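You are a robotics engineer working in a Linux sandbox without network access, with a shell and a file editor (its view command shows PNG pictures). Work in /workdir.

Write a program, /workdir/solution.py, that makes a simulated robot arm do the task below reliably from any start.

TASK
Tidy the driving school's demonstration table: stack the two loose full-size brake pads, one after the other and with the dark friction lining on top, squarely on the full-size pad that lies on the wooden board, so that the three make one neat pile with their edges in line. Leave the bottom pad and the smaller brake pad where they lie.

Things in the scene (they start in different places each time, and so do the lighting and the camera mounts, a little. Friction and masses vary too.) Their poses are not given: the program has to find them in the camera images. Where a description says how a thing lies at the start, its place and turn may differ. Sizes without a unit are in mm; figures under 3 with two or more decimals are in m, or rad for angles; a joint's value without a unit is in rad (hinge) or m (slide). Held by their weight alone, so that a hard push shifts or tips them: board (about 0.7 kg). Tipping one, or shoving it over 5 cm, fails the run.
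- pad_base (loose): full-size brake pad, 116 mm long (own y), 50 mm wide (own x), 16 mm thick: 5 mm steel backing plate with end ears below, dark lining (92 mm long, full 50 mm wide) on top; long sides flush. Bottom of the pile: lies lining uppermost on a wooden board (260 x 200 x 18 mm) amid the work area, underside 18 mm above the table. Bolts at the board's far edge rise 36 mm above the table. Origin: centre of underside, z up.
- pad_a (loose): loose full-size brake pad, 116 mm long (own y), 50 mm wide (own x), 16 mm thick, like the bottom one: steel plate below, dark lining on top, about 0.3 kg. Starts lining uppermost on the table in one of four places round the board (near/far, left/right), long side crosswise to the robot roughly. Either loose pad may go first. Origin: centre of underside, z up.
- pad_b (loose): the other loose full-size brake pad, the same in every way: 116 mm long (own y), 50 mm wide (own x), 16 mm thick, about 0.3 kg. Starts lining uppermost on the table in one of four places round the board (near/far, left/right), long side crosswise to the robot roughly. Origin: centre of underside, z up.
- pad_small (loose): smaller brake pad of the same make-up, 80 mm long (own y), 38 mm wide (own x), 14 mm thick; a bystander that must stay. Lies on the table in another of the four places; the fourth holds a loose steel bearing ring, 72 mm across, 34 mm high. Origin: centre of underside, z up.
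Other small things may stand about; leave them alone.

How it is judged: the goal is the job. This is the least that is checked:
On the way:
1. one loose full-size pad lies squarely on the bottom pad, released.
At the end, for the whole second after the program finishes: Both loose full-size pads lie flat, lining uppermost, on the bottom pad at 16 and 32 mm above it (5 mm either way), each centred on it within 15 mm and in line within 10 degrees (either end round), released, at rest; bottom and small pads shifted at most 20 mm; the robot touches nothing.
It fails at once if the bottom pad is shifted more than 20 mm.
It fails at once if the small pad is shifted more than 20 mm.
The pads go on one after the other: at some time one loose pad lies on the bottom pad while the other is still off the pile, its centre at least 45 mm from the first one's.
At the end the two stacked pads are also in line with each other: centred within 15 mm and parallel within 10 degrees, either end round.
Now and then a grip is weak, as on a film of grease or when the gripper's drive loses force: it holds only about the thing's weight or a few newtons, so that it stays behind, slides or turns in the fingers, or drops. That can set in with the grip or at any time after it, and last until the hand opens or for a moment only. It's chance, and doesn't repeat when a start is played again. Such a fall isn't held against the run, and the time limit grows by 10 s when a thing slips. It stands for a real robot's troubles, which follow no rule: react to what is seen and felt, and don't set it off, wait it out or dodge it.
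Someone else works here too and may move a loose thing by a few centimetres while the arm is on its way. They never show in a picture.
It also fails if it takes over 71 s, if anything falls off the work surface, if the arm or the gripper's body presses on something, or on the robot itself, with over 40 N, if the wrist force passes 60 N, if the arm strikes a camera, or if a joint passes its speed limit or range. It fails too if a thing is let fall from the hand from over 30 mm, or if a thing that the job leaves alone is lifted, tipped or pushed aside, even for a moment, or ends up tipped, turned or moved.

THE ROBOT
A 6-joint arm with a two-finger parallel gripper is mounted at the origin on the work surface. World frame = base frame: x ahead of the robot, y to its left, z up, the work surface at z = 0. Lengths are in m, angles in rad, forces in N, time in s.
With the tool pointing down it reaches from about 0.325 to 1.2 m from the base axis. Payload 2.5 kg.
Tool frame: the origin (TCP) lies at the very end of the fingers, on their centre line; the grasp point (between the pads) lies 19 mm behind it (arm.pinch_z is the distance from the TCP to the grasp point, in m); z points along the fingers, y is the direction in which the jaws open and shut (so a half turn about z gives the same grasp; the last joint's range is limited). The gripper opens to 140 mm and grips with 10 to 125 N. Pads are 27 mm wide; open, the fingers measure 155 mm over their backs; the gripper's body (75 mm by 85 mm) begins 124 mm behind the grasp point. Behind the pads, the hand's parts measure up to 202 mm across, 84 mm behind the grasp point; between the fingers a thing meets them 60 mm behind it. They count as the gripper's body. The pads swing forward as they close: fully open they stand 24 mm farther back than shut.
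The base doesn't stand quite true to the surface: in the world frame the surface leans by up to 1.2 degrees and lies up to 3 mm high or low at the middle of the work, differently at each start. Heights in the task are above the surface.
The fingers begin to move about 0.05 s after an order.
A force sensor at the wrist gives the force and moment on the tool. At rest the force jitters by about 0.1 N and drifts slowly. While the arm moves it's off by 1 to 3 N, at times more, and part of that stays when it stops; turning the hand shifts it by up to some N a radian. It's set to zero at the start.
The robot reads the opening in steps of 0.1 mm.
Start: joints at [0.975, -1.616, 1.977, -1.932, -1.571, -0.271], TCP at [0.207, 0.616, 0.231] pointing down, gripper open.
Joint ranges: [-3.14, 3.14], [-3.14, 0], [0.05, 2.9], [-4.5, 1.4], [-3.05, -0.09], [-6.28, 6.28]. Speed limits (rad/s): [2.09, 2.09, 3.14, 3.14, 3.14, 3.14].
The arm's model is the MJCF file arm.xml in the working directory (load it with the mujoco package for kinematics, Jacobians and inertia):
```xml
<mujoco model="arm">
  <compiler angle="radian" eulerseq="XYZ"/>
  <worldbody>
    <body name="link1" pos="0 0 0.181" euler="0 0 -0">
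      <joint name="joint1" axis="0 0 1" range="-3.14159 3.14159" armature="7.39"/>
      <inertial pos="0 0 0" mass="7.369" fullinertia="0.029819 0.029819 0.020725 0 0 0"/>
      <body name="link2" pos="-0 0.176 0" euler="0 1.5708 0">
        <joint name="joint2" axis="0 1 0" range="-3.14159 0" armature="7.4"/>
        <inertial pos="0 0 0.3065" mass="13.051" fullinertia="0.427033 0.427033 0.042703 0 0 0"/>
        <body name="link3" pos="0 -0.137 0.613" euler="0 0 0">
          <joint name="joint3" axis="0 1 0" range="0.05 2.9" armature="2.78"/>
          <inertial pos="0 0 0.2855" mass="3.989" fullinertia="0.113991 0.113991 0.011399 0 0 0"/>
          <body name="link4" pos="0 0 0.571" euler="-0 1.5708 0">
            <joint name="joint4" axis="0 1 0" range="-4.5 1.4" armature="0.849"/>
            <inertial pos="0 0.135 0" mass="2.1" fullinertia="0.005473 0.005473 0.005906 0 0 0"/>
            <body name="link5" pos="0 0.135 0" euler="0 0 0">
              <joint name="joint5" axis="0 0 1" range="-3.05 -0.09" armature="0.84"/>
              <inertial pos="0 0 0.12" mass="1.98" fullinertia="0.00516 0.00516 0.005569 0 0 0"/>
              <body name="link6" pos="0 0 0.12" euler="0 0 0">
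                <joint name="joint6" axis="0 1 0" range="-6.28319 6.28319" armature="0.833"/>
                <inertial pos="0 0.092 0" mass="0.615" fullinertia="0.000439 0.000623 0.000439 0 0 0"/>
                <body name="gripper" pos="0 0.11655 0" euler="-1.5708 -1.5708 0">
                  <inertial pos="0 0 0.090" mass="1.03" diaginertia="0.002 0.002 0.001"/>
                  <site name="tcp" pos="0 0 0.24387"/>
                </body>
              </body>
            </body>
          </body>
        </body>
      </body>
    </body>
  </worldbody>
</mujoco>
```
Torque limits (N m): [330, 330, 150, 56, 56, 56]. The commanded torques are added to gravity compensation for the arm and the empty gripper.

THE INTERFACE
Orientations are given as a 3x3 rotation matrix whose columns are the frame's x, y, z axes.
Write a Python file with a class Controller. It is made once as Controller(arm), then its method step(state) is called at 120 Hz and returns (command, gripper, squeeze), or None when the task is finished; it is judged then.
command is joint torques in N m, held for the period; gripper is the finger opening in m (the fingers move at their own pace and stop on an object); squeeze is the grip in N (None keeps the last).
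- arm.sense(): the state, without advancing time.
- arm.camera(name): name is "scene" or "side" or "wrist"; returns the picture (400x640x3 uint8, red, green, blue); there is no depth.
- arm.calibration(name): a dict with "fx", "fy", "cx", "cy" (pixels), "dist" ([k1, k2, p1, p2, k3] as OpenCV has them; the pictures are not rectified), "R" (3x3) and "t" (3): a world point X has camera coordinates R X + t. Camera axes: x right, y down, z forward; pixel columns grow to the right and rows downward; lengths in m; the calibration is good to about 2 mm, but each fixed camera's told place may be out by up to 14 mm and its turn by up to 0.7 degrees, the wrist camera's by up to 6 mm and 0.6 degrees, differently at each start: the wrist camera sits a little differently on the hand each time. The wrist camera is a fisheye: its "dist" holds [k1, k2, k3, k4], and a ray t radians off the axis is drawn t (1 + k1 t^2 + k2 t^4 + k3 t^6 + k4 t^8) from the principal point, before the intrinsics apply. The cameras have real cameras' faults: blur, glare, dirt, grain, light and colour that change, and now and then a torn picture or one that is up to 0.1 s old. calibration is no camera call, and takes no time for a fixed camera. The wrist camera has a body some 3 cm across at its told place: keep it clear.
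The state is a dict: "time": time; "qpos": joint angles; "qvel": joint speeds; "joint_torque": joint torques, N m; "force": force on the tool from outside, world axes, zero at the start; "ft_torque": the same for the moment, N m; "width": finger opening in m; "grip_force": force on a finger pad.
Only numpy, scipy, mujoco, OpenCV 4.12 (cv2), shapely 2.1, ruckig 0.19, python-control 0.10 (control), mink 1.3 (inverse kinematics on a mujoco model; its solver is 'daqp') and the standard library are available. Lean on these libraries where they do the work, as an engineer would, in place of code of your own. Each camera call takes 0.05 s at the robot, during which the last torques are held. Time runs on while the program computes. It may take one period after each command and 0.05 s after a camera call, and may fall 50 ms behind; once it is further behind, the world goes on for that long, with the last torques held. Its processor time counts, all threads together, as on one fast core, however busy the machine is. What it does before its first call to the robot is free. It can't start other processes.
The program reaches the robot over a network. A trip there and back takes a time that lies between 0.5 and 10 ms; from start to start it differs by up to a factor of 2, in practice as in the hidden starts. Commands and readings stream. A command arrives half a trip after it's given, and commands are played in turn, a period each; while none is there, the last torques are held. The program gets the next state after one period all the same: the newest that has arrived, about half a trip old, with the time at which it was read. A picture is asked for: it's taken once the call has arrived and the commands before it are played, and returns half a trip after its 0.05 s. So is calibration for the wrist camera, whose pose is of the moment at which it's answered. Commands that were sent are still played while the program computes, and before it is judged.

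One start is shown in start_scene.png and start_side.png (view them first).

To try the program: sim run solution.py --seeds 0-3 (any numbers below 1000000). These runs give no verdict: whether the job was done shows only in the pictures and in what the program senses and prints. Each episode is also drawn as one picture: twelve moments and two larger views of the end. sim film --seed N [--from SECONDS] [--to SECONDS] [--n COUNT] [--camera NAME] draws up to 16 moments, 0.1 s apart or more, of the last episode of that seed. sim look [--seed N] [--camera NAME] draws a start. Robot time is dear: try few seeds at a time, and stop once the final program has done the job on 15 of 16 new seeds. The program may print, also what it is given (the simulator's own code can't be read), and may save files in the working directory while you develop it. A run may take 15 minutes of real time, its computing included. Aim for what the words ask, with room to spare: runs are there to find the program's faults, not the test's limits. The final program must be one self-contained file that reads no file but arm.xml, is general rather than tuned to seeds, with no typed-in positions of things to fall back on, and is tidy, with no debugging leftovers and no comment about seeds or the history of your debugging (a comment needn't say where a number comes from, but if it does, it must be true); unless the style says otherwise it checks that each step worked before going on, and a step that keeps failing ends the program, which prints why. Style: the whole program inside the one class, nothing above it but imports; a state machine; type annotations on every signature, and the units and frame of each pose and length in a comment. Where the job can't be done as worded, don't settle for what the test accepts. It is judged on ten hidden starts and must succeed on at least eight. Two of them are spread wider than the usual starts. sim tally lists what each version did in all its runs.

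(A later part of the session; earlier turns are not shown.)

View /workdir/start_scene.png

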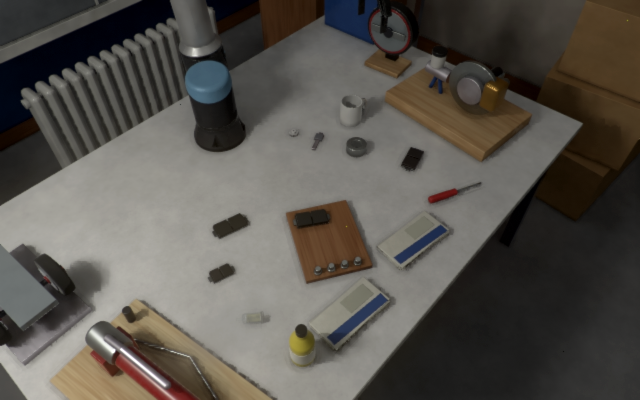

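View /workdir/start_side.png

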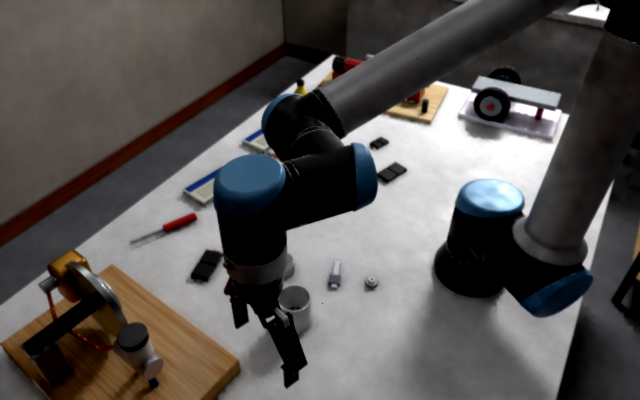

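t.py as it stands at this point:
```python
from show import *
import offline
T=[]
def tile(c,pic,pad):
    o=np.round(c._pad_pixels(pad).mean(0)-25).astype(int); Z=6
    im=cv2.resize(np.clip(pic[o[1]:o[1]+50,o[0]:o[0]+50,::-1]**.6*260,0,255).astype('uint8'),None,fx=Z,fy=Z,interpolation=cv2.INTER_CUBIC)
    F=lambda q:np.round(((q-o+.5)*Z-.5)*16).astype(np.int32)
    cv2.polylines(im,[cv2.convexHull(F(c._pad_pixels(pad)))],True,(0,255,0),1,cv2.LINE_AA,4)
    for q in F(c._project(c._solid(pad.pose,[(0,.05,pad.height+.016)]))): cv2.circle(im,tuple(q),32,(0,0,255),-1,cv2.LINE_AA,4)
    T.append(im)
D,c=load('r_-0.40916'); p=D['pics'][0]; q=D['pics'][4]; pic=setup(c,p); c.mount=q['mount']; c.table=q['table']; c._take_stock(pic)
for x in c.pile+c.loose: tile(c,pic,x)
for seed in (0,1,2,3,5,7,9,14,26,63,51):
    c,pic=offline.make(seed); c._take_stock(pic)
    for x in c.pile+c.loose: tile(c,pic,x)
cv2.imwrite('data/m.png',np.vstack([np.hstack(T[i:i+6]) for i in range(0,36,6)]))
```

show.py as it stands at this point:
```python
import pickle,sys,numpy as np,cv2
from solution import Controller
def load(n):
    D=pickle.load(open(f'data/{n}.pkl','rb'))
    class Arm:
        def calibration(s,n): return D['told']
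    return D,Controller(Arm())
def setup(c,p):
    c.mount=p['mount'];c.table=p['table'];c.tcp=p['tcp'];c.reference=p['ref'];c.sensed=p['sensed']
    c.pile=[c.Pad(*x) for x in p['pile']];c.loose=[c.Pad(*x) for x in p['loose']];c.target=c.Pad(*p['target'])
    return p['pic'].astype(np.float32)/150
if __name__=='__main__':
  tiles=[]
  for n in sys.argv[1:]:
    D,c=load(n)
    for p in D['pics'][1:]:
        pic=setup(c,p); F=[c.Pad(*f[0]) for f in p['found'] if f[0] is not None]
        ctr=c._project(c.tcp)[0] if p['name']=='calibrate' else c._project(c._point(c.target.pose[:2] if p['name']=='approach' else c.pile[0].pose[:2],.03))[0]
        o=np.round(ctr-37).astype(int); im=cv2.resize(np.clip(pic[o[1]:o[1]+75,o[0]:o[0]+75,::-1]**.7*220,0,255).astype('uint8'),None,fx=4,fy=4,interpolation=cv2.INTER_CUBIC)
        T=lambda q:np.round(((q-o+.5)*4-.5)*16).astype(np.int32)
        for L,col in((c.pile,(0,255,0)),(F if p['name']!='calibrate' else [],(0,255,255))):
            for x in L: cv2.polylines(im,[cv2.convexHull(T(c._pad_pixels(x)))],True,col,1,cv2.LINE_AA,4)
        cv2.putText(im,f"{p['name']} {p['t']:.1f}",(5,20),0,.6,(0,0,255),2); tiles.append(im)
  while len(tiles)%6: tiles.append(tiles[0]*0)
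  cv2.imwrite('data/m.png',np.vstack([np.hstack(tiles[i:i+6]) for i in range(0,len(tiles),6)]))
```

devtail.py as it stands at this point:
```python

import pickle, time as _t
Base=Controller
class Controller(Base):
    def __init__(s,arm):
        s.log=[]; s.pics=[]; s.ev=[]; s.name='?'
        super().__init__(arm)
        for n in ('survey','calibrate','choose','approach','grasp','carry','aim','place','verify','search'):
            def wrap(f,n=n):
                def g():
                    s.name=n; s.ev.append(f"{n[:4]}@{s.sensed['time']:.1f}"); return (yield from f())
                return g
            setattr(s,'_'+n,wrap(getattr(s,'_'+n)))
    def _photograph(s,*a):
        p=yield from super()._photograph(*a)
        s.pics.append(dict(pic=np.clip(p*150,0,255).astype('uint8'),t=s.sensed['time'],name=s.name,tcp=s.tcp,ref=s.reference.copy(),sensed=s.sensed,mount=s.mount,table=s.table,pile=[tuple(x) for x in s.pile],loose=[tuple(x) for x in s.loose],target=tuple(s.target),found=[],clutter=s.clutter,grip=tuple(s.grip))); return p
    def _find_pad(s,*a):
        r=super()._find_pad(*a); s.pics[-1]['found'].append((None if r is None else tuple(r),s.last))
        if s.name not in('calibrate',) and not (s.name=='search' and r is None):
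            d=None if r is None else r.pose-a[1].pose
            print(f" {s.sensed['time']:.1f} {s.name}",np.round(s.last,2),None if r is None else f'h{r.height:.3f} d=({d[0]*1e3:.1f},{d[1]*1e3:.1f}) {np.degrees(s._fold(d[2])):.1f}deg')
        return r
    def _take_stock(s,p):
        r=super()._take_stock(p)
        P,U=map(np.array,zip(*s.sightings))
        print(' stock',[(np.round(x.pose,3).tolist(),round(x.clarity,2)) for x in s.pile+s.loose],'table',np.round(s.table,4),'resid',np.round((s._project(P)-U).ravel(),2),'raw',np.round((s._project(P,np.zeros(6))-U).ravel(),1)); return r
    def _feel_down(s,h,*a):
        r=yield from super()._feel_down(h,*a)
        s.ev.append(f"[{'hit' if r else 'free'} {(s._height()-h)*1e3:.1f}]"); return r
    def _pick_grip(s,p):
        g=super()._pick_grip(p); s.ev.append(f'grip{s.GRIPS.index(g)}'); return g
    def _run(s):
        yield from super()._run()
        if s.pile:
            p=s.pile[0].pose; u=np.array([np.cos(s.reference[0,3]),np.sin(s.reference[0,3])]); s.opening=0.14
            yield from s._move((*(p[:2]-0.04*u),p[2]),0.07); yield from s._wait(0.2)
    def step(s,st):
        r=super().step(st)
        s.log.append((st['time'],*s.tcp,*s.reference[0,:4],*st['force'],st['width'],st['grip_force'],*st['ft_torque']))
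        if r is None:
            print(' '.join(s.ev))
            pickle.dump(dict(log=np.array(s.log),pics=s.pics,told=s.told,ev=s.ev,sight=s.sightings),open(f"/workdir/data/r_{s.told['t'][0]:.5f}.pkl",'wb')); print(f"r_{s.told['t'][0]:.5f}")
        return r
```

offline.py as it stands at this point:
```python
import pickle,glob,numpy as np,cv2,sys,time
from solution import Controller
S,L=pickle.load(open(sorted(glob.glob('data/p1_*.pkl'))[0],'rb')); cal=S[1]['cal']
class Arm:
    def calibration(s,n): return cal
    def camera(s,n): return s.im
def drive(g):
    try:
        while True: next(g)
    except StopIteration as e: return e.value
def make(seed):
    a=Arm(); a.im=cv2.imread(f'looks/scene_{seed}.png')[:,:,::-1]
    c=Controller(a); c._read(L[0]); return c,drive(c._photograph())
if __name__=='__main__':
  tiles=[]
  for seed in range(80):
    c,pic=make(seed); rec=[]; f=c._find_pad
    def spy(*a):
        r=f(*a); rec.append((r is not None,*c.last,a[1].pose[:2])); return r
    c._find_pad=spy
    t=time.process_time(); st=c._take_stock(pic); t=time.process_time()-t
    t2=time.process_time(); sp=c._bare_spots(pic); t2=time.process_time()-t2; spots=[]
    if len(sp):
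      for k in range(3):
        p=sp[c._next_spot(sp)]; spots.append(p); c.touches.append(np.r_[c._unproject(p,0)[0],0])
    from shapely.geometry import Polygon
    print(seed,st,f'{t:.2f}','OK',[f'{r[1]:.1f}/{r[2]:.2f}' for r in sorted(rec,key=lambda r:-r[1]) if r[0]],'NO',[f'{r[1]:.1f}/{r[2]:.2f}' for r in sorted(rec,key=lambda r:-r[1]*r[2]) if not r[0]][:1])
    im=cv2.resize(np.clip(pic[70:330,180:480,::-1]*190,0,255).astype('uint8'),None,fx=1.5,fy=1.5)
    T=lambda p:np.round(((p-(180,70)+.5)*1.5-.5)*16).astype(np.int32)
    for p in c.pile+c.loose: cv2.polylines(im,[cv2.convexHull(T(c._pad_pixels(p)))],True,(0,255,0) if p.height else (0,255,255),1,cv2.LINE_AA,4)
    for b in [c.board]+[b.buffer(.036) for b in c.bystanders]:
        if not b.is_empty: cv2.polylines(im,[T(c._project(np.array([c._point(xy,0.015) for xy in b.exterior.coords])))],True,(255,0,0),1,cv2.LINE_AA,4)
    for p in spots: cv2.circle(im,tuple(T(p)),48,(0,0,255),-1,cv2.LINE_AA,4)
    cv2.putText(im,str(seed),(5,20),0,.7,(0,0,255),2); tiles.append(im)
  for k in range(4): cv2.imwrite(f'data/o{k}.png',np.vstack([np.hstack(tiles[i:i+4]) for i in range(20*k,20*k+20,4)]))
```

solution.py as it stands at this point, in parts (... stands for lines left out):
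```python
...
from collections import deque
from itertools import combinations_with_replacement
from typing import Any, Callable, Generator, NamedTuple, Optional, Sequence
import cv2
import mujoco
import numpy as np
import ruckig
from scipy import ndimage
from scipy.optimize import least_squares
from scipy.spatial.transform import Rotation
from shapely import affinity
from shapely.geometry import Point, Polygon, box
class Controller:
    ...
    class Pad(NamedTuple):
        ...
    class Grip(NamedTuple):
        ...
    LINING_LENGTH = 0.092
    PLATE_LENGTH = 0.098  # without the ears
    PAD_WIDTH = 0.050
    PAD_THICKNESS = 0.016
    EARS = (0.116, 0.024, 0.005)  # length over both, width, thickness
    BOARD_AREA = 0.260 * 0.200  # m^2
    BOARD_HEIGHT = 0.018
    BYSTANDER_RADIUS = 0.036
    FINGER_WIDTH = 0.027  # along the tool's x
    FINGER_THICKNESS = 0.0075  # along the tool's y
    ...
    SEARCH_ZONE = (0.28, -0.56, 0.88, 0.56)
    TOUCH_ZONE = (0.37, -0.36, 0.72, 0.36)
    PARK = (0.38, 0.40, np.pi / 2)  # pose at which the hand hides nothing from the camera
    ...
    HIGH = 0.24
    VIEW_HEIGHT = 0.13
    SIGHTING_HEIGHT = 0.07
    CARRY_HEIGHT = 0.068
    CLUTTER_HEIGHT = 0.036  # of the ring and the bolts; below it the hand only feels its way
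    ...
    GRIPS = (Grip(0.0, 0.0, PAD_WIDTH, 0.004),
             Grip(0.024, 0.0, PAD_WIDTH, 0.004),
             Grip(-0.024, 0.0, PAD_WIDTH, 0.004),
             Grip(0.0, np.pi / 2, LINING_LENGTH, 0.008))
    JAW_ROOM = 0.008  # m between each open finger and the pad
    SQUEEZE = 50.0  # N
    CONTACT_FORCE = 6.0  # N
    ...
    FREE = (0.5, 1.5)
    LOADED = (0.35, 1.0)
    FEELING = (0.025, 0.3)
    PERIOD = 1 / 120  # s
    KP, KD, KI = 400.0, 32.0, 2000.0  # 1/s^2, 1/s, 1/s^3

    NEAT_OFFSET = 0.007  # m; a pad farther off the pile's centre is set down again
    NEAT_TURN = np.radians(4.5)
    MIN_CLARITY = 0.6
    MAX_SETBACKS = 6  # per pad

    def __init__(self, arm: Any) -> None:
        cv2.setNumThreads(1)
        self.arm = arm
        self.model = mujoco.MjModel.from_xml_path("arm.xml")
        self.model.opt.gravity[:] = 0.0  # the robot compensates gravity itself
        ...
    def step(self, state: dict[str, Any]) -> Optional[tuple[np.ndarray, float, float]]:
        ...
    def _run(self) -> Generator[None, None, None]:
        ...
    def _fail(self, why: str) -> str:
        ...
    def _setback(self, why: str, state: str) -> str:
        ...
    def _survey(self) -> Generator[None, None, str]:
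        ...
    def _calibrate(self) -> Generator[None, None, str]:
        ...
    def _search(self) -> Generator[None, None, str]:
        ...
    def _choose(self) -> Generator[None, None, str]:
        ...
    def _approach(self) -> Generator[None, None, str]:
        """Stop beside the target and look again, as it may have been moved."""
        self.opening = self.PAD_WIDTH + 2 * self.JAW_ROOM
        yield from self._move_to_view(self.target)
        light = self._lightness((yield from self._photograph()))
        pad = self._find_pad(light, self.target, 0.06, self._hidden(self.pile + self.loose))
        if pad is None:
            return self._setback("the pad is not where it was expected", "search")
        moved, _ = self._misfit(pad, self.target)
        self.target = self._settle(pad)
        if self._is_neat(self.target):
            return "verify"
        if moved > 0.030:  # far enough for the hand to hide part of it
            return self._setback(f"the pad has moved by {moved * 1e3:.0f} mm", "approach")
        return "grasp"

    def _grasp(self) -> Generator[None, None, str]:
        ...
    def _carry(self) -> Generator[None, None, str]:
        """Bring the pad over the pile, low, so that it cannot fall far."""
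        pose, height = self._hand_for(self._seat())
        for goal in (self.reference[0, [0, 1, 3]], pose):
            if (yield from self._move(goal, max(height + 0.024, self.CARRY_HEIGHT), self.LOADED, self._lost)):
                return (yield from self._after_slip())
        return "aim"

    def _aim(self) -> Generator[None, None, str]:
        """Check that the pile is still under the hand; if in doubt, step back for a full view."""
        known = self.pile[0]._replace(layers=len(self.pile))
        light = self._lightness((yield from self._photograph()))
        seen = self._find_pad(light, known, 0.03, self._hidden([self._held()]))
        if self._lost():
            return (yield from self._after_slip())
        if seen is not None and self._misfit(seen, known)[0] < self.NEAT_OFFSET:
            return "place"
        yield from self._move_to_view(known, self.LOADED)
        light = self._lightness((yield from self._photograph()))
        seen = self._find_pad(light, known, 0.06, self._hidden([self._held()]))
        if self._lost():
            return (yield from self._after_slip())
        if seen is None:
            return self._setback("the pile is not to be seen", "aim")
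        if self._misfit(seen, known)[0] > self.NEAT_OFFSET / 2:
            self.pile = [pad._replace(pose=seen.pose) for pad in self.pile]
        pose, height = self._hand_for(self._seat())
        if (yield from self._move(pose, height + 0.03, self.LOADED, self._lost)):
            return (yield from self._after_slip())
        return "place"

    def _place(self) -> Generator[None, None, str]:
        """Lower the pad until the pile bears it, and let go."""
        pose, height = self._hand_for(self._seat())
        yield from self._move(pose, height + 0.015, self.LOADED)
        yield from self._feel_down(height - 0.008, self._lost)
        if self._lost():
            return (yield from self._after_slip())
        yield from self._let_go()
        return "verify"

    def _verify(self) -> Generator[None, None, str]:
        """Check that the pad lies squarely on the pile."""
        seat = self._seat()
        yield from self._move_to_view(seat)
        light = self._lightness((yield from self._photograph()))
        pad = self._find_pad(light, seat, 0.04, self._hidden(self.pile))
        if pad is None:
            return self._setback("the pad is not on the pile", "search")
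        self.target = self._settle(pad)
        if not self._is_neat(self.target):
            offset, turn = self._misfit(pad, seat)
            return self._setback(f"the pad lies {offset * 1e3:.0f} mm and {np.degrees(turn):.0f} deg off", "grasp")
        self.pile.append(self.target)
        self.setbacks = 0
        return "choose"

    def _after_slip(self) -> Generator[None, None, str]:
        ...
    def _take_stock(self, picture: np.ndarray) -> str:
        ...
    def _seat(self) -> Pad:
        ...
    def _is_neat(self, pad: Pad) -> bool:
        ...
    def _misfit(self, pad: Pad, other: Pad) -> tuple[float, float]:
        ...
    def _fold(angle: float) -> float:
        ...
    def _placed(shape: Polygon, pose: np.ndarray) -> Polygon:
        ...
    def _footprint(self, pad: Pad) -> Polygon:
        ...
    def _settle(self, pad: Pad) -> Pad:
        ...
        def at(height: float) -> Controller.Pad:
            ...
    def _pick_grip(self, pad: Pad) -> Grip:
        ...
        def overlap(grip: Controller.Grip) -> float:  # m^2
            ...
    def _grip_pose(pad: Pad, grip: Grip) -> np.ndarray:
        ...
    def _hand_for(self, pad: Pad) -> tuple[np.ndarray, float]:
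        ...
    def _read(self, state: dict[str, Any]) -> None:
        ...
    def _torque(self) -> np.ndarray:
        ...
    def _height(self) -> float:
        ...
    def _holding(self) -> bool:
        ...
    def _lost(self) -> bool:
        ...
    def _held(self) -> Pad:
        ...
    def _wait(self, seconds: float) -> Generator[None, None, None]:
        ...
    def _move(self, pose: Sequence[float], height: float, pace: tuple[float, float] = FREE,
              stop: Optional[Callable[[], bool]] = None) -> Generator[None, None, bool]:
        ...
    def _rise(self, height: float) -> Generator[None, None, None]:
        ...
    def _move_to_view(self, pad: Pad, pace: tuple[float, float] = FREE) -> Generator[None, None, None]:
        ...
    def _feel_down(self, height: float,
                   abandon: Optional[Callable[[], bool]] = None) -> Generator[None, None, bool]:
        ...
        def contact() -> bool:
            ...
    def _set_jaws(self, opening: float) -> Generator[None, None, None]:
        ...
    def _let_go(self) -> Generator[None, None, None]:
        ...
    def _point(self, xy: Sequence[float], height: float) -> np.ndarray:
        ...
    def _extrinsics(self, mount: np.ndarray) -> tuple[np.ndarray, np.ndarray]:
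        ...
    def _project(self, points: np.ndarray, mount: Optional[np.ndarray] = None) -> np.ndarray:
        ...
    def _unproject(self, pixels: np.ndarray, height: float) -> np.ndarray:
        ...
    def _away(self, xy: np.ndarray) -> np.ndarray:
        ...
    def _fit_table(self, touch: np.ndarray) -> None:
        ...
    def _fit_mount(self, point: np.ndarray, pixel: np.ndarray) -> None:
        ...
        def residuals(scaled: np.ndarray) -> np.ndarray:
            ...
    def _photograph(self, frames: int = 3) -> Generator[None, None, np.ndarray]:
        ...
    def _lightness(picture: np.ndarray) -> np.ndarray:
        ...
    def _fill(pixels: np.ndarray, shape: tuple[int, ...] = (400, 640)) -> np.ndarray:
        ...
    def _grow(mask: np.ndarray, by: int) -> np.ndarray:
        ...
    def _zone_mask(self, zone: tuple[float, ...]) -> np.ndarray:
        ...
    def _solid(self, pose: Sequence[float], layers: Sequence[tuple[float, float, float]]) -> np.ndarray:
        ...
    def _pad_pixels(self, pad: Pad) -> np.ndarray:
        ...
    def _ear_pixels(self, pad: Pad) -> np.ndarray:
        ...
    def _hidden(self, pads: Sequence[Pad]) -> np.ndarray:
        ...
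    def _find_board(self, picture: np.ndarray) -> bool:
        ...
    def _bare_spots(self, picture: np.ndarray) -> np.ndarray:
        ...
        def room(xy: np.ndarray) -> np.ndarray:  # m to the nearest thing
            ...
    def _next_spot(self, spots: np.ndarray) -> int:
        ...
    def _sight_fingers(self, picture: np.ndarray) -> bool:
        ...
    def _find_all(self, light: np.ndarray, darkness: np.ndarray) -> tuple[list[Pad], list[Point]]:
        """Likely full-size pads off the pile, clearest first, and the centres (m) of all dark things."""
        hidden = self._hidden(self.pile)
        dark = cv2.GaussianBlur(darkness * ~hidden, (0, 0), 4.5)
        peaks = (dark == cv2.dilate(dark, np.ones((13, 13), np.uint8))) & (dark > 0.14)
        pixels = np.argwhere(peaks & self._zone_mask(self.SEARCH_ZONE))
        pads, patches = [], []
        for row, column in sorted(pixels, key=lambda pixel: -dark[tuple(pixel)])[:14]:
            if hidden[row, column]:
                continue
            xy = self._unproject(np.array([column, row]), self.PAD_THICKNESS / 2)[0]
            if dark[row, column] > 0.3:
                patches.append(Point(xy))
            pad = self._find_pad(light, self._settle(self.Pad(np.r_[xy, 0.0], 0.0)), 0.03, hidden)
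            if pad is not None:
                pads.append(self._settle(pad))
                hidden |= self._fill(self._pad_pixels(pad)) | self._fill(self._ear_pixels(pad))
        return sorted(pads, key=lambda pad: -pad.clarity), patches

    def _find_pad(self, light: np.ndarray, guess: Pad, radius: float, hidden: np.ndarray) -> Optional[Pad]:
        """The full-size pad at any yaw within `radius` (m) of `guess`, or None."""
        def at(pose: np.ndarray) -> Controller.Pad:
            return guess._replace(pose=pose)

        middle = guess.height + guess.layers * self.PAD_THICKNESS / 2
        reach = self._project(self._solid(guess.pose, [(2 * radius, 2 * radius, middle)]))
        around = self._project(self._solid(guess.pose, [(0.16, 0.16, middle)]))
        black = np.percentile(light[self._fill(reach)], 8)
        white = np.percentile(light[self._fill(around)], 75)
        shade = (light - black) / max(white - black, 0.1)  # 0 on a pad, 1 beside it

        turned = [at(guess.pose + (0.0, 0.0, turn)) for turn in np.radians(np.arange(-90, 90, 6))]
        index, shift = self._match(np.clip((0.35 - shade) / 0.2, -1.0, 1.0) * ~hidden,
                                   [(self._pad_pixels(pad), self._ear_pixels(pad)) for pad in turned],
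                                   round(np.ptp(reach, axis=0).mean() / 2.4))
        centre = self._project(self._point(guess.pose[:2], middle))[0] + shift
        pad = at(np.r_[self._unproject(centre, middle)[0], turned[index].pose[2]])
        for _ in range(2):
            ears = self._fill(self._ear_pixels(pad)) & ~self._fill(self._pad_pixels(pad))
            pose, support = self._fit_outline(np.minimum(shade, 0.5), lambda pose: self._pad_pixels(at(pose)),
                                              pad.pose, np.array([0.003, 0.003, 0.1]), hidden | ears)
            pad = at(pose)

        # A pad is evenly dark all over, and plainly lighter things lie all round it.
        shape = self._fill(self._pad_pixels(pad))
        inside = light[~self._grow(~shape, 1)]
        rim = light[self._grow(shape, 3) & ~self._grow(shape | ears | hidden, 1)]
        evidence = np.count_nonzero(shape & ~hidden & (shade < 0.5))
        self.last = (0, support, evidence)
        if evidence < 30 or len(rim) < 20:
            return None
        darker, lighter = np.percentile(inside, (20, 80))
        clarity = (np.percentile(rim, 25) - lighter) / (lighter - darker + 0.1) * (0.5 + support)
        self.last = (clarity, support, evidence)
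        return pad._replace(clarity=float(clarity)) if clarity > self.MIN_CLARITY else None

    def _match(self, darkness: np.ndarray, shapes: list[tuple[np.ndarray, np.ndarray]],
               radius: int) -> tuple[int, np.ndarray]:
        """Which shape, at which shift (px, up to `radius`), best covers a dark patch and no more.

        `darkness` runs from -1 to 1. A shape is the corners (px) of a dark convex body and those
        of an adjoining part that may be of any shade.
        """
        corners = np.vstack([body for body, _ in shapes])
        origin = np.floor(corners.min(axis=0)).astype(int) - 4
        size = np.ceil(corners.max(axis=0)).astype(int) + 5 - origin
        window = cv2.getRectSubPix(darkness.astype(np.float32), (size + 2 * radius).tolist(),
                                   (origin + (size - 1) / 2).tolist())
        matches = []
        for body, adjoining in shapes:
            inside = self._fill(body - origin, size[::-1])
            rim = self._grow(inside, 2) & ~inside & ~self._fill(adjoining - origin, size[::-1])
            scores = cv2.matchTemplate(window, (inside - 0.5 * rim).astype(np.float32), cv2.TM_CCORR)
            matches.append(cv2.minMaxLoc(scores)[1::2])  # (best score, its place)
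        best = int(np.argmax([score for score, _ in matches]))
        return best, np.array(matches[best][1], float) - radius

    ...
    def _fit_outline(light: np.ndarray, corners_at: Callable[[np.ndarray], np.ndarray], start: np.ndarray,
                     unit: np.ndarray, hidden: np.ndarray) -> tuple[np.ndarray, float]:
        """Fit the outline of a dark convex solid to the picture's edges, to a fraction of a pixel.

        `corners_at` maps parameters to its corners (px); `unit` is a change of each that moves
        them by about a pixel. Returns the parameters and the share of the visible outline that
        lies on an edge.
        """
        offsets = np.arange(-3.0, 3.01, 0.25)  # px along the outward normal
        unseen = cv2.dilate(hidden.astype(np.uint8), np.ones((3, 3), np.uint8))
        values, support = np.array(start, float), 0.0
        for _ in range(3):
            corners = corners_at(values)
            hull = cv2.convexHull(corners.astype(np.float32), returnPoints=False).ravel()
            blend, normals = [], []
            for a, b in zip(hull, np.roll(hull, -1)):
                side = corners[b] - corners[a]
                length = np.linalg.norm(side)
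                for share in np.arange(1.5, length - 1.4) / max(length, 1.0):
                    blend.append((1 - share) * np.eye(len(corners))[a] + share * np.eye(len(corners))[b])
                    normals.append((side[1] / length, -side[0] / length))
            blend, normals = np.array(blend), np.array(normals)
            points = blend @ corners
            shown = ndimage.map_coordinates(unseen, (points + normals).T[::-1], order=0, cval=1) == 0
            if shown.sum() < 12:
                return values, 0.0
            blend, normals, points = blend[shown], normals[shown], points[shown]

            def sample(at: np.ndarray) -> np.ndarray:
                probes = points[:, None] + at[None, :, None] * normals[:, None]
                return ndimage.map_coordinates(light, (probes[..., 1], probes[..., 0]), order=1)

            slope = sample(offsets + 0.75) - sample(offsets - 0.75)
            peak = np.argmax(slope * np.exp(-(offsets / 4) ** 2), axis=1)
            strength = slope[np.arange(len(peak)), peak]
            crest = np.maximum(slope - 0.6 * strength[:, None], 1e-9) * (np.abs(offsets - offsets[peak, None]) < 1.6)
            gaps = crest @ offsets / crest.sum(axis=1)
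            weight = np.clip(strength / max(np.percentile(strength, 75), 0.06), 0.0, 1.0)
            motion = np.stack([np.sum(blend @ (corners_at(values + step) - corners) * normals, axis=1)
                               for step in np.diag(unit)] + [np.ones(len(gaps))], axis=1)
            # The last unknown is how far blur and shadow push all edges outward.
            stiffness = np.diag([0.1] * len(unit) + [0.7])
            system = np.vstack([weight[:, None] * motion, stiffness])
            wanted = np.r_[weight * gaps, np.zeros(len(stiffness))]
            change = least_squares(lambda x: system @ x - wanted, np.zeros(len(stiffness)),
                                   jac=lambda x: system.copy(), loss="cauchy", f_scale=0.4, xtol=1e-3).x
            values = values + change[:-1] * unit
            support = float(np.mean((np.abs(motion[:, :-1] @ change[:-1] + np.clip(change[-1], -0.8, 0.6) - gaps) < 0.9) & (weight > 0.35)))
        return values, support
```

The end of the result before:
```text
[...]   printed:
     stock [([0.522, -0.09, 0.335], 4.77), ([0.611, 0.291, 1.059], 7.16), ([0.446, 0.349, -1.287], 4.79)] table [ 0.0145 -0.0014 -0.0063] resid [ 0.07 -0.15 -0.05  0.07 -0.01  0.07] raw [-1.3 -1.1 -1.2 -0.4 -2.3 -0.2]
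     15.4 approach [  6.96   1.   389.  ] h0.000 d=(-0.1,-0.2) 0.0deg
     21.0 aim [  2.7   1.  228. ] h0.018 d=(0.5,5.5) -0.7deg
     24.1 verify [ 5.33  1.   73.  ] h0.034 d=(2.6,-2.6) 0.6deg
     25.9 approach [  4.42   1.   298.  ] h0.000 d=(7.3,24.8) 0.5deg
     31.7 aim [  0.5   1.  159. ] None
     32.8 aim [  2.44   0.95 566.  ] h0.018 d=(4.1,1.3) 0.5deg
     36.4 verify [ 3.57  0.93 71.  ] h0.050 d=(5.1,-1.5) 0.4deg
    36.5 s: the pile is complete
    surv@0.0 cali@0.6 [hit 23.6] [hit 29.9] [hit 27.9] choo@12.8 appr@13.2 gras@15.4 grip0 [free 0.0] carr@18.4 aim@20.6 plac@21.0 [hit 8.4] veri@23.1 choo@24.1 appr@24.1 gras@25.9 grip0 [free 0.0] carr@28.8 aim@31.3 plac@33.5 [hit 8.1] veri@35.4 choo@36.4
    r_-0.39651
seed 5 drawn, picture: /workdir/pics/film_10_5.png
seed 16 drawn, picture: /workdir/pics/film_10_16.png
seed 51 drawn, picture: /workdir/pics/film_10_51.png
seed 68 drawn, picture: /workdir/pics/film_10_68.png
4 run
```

```bash
cd /workdir; sed -i "s/for p in D\['pics'\]\[1:\]:/for p in [p for p in D['pics'] if p['name'] not in ('survey','calibrate')][:12]:/; s/o=np.round(ctr-37)/o=np.round(ctr-30)/; s/o\[1\]+75,o\[0\]:o\[0\]+75/o[1]+60,o[0]:o[0]+60/; s/fx=4,fy=4/fx=5,fy=5/; s/+.5)\*4-/+.5)*5-/" show.py; python show.py r_-0.37449 r_-0.40916 r_-0.39651 r_-0.38041
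cat > finals.py <<'E'
import sys,cv2,numpy as np,glob,os
T=[]
for s in sys.argv[1:]:
    f=max(glob.glob(f'pics/film_*_{s}.png'),key=os.path.getmtime); im=cv2.imread(f)[675:]
    t=cv2.resize(im[40:340,150:450],None,fx=1.4,fy=1.4,interpolation=cv2.INTER_CUBIC); t=(255*(t/255)**.7).astype('uint8'); cv2.putText(t,s,(5,25),0,.8,(0,0,255),2); T.append(t)
while len(T)%4: T.append(T[0]*0)
cv2.imwrite('data/f.png',np.vstack([np.hstack(T[i:i+4]) for i in range(0,len(T),4)]))
E
python finals.py 5 16 51 68
```

View /workdir/data/m.png

View /workdir/data/f.png

```text
Traceback (most recent call last):
  File "/workdir/show.py", line 18, in <module>
    ctr=c._project(c.tcp)[0] if p['name']=='calibrate' else c._project(c._point(c.target.pose[:2] if p['name']=='approach' else c.pile[0].pose[:2],.03))[0]
                                                                                                                                ~~~~~~^^^
IndexError: list index out of range
```

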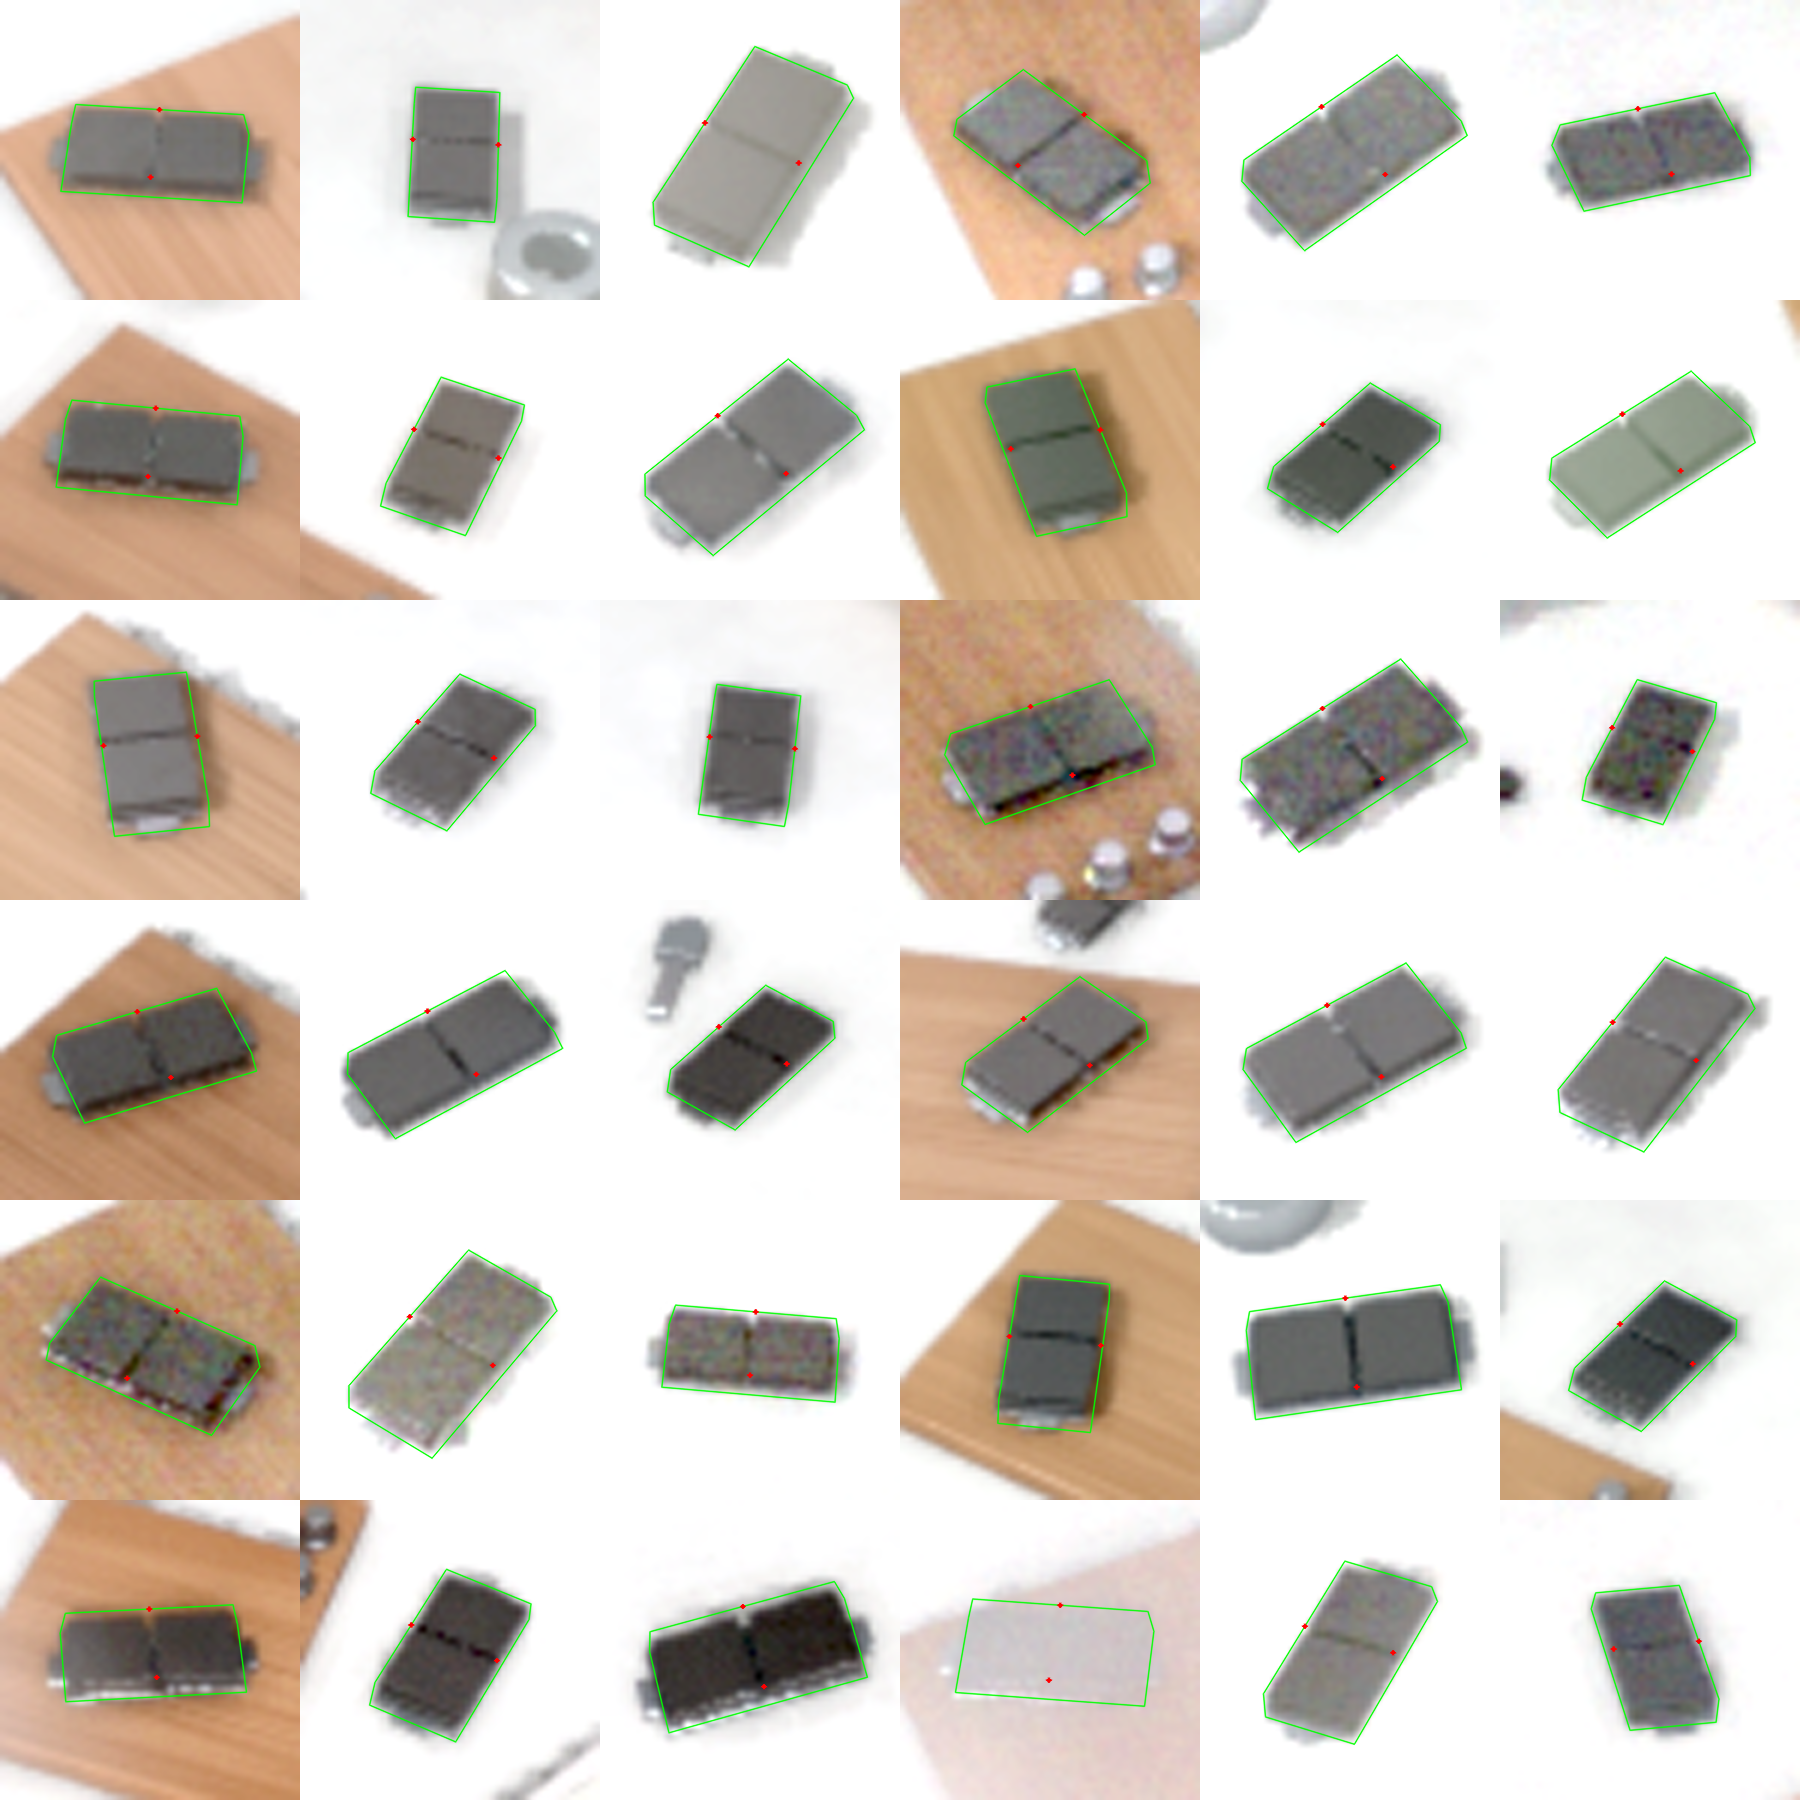

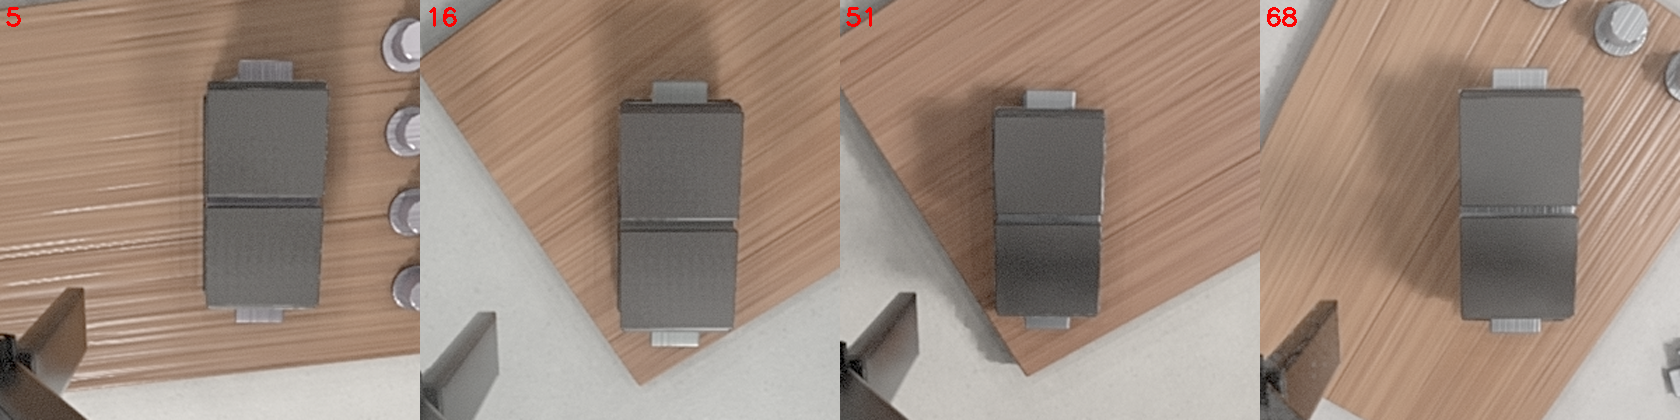

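```bash
cd /workdir; cat > t.py <<'E'
from show import *
T=[]
for n in ('r_-0.38041','r_-0.39651','r_-0.37449'):
  D,c=load(n); P=[p for p in D['pics'] if p['name'] in('aim','verify','approach')]; P=[p for p in P if p['name']!='approach' or n=='r_-0.38041'][:5]
  setup(c,P[-1]); ctr=c._project(c._point(c.pile[0].pose[:2],.03))[0]; o=np.round(ctr-30).astype(int)
  for p in [D['pics'][0]]+P:
    pic=setup(c,p); L=c._lightness(pic)[o[1]:o[1]+60,o[0]:o[0]+60]; L=(L-L.min())/np.ptp(L)
    im=cv2.cvtColor(cv2.resize((L*255).astype('uint8'),None,fx=5,fy=5,interpolation=cv2.INTER_CUBIC),8)
    F=lambda q:np.round(((q-o+.5)*5-.5)*16).astype(np.int32)
    if p['name'] in ('aim','verify'):
      for x,col in [(x,(0,255,0)) for x in c.pile[:1]]+[(c.Pad(*f[0]),(0,255,255)) for f in p['found'] if f[0]]: cv2.polylines(im,[cv2.convexHull(F(c._pad_pixels(x)))],True,col,1,cv2.LINE_AA,4)
    cv2.putText(im,p['name'],(5,20),0,.6,(0,0,255),2); T.append(im)
cv2.imwrite('data/m.png',np.vstack([np.hstack(T[i:i+6]) for i in range(0,18,6)]))
E
python t.py
```

View /workdir/data/m.png

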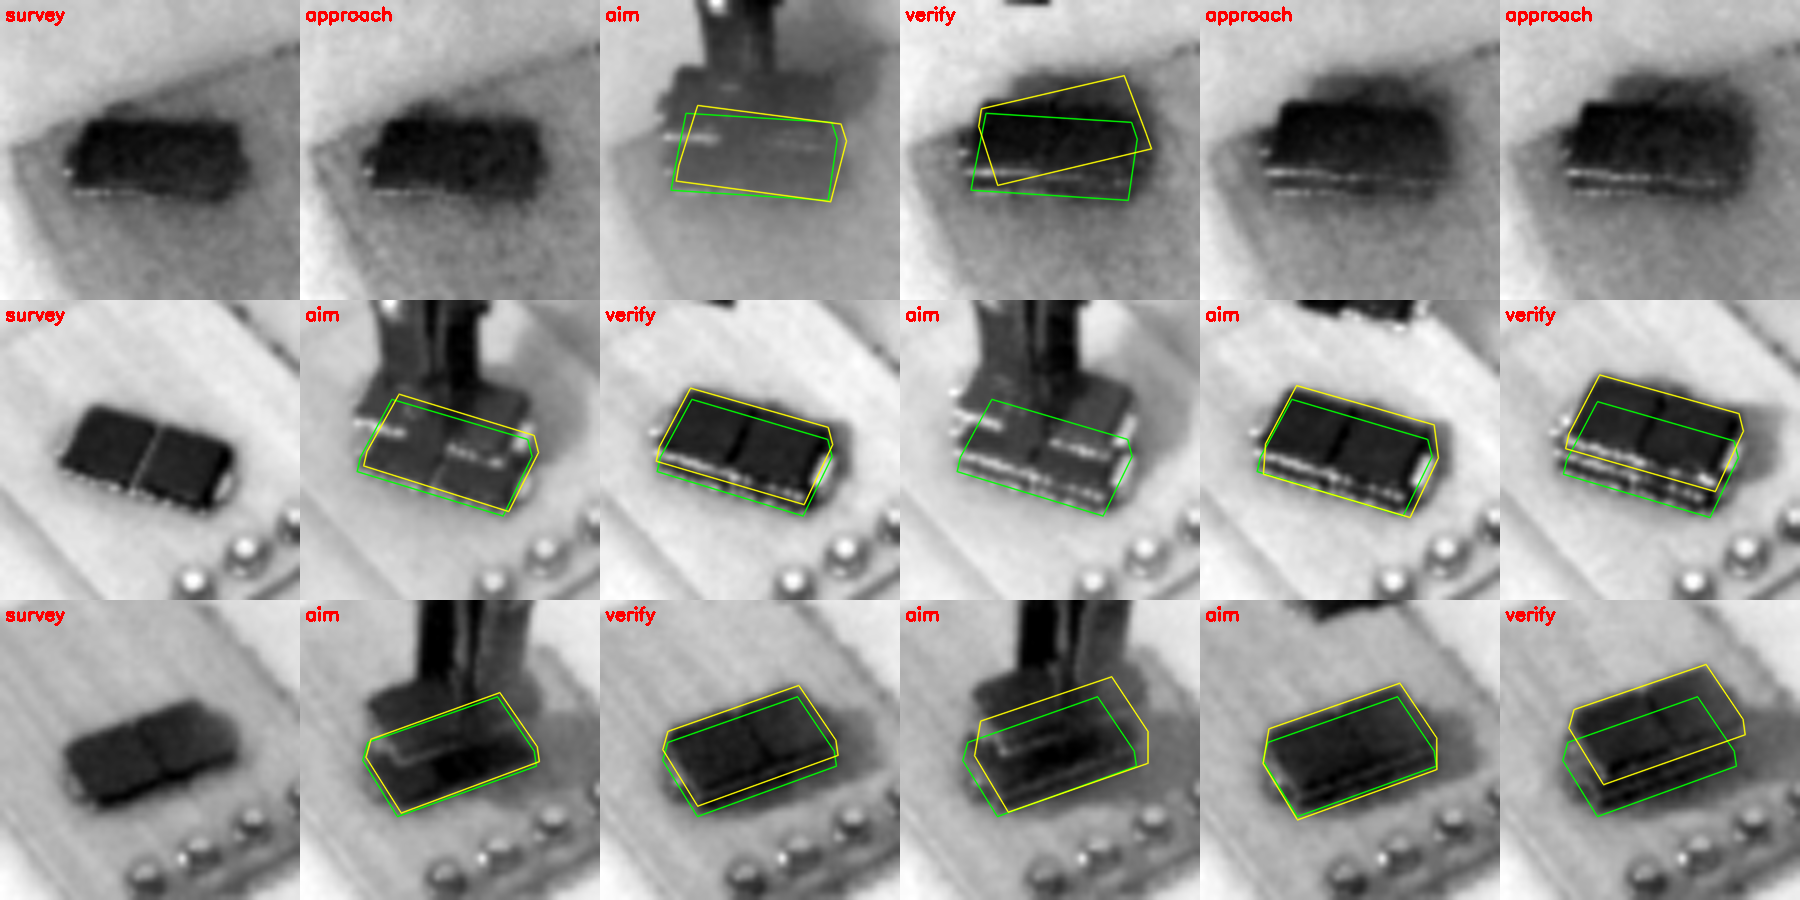

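```bash
cd /workdir; cat > ed.py <<'E'
s=open('/workdir/solution.py').read()
def rep(a,b):
    global s
    assert s.count(a)==1,(s.count(a),a); s=s.replace(a,b)
def sec(a,b,new):
    global s
    i=s.index(a); j=s.index(b,i) if b else len(s); s=s[:i]+new+s[j:]
def save(): open('/workdir/solution.py','w').write(s)
E
python - <<'E'
from ed import *
sec("    def _find_pad(","    def _match(",'''    def _find_pad(self, light: np.ndarray, guess: Pad, radius: float, hidden: np.ndarray) -> Pad:
        """The most pad-like patch at any yaw within `radius` (m) of `guess`; see its clarity."""
        middle = guess.height + guess.layers * self.PAD_THICKNESS / 2
        reach = self._project(self._solid(guess.pose, [(2 * radius, 2 * radius, middle)]))
        around = self._project(self._solid(guess.pose, [(0.16, 0.16, middle)]))
        black = np.percentile(light[self._fill(reach)], 8)
        white = np.percentile(light[self._fill(around)], 75)
        shade = (light - black) / max(white - black, 0.1)  # 0 on a pad, 1 beside it

        turned = [guess._replace(pose=guess.pose + (0.0, 0.0, turn)) for turn in np.radians(np.arange(-90, 90, 6))]
        index, shift = self._match(np.clip((0.35 - shade) / 0.2, -1.0, 1.0) * ~hidden,
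                                   [(self._pad_pixels(pad), self._ear_pixels(pad)) for pad in turned],
                                   round(np.ptp(reach, axis=0).mean() / 2.4))
        centre = self._project(self._point(guess.pose[:2], middle))[0] + shift
        start = guess._replace(pose=np.r_[self._unproject(centre, middle)[0], turned[index].pose[2]])
        pad = self._refine_pad(light, shade, start, hidden)
        if pad.clarity < self.PLAIN:  # haze or deep shadow may have misled the match
            pad = max(pad, self._refine_pad(light, shade, guess, hidden), key=lambda fit: fit.clarity)
        return pad

    def _refine_pad(self, light: np.ndarray, shade: np.ndarray, pad: Pad, hidden: np.ndarray) -> Pad:
        """Fit a roughly known pad to its edges and rate how clearly it shows."""
        # Shadows are lighter than a pad: cutting off at half shade removes their edges, and
        # draws the pad's own edges inward.
        clipped = np.minimum(shade, 0.5)
        for _ in range(2):
            ears = self._fill(self._ear_pixels(pad)) & ~self._fill(self._pad_pixels(pad))
            pose, support = self._fit_outline(clipped, lambda pose: self._pad_pixels(pad._replace(pose=pose)),
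                                              pad.pose, np.array([0.003, 0.003, 0.1]), hidden | ears, inset=0.65)
            pad = pad._replace(pose=pose)

        # A pad is evenly dark all over, and plainly lighter things lie all round it.
        shape = self._fill(self._pad_pixels(pad))
        rim = light[self._grow(shape, 3) & ~self._grow(shape | ears | hidden, 1)]
        if np.count_nonzero(shape & ~hidden & (shade < 0.5)) < 30 or len(rim) < 20:
            return pad._replace(clarity=0.0)
        darker, lighter = np.percentile(light[~self._grow(~shape, 1)], (20, 80))
        clarity = (np.percentile(rim, 25) - lighter) / (lighter - darker + 0.1) * (0.5 + support)
        return pad._replace(clarity=float(clarity))

''')
rep("    MIN_CLARITY = 0.6\n","    FAINT, PLAIN = 0.6, 2.0  # clarity of a pad that is just seen, and of one beyond doubt\n")
rep('''            if pad is not None:
                pads.append''','''            if pad.clarity > self.FAINT:
                pads.append''')
rep('''        if pad is None:
            return self._setback("the pad is not where''','''        if pad.clarity < self.FAINT:
            return self._setback("the pad is not where''')
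rep('''        if pad is None:
            return self._setback("the pad is not on''','''        if pad.clarity < self.FAINT:
            return self._setback("the pad is not on''')
sec("    def _aim(","    def _place(",'''    def _aim(self) -> Generator[None, None, str]:
        """Check that the pile is still under the hand; if in doubt, step back for a full view."""
        known = self.pile[0]._replace(layers=len(self.pile))
        light = self._lightness((yield from self._photograph()))
        seen = self._find_pad(light, known, 0.03, self._hidden([self._held()]))
        offset, turn = self._misfit(seen, known)
        if self._lost():
            return (yield from self._after_slip())
        if seen.clarity > 0.0 and offset < 1.5 * self.NEAT_OFFSET and turn < 1.5 * self.NEAT_TURN:
            return "place"

        yield from self._move_to_view(known, self.LOADED)
        light = self._lightness((yield from self._photograph()))
        if self._lost():
            return (yield from self._after_slip())
        seen = self._find_pad(light, known, 0.06, self._hidden([self._held()]))
        offset, turn = self._misfit(seen, known)
        if offset > self.NEAT_OFFSET or turn > self.NEAT_TURN:
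            if seen.clarity < self.FAINT:
                return self._setback("the pile is not to be seen", "aim")
            self.pile = [pad._replace(pose=seen.pose) for pad in self.pile]
        pose, height = self._hand_for(self._seat())
        if (yield from self._move(pose, height + 0.03, self.LOADED, self._lost)):
            return (yield from self._after_slip())
        return "place"

''')
rep("unit: np.ndarray, hidden: np.ndarray) -> tuple[np.ndarray, float]:","unit: np.ndarray, hidden: np.ndarray, inset: float = 0.0) -> tuple[np.ndarray, float]:")
rep('''them by about a pixel. Returns the parameters and the share of the visible outline that
        lies on an edge.''','''them by about a pixel. Edges are expected `inset` px inside the outline. Returns the
        parameters and the share of the visible outline that lies on an edge.''')
rep("probes = points[:, None] + at[None, :, None] * normals[:, None]","probes = points[:, None] + (at - inset)[None, :, None] * normals[:, None]")
rep("np.clip(change[-1], -0.8, 0.6)","np.clip(change[-1], -0.4, 0.9)")
rep("        return values, support","        Controller.bl=change[-1]\n        return values, support")
rep("(dark > 0.14)","(dark > 0.12)")
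save()
t=open('devtail.py').read()
t=t.replace("append((None if r is None else tuple(r),s.last))","append((tuple(r),0))").replace("and r is None):","and r.clarity<.6):").replace("np.round(s.last,2)","round(r.clarity,1)")
open('devtail.py','w').write(t)
t=open('offline.py').read().replace("(r is not None,*c.last,a[1].pose[:2])","(r.clarity>.6,r.clarity,c.bl)")
open('offline.py','w').write(t)
E
cat > replay.py <<'E'
from show import *
import glob
for n in sys.argv[1:] or [f[5:-4] for f in sorted(glob.glob('data/r_*'))]:
  D,c=load(n); q=D['pics'][-1]; pic=setup(c,D['pics'][0]); c.mount=q['mount']; c.table=q['table']; st=c._take_stock(pic)
  print(n,st,[round(x.clarity,1) for x in c.pile+c.loose],end=' | '); base=c.pile[0] if c.pile else None
  for p in D['pics']:
    if p['name'] in('aim','verify'):
      pic=setup(c,p); c.clutter=p['clutter']; c.grip=c.Grip(*p['grip']); L=c._lightness(pic)
      if p['name']=='aim': g=c.pile[0]._replace(layers=len(c.pile)); r=c._find_pad(L,g,.03,c._hidden([c._held()]))
      else: g=c._seat(); r=c._find_pad(L,g,.04,c._hidden(c.pile))
      d=r.pose-g.pose; print(f"{p['name'][0]} {r.clarity:.1f} ({d[0]*1e3:.1f},{d[1]*1e3:.1f},{np.degrees(c._fold(d[2])):.1f})",end='; ')
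  print()
E
python replay.py; python offline.py | tr -d "'," | awk '{print $1,$2,$5,$6,$7,$8}' | column -c 200
```

```text
r_-0.37449 choose [4.3, 7.2, 6.3] | a 1.5 (0.5,3.5,0.5); v 3.9 (0.9,-1.7,-0.1); a 1.1 (4.4,-0.5,-1.0); a 2.2 (1.9,-1.9,-0.1); v 3.2 (2.5,1.1,-0.4); 
r_-0.38041 choose [1.1, 7.5, 6.1] | a 1.1 (0.7,2.0,-4.7); v 1.1 (-4.9,11.8,22.3); 
r_-0.39651 choose [4.8, 7.1, 4.7] | a 2.7 (0.6,5.2,-0.7); v 5.5 (2.3,-2.0,0.9); a 0.9 (4.3,4.0,0.1); a 2.4 (4.2,1.4,0.5); v 3.6 (4.7,-1.8,0.5); 
r_-0.40916 choose [5.5, 4.0, 2.5] | a 4.1 (1.5,3.2,-0.7); v 5.9 (4.7,-0.1,-0.6); a 3.2 (4.8,4.8,-0.4); v 6.1 (2.7,-2.9,-0.1); 
bash: column: command not found
```

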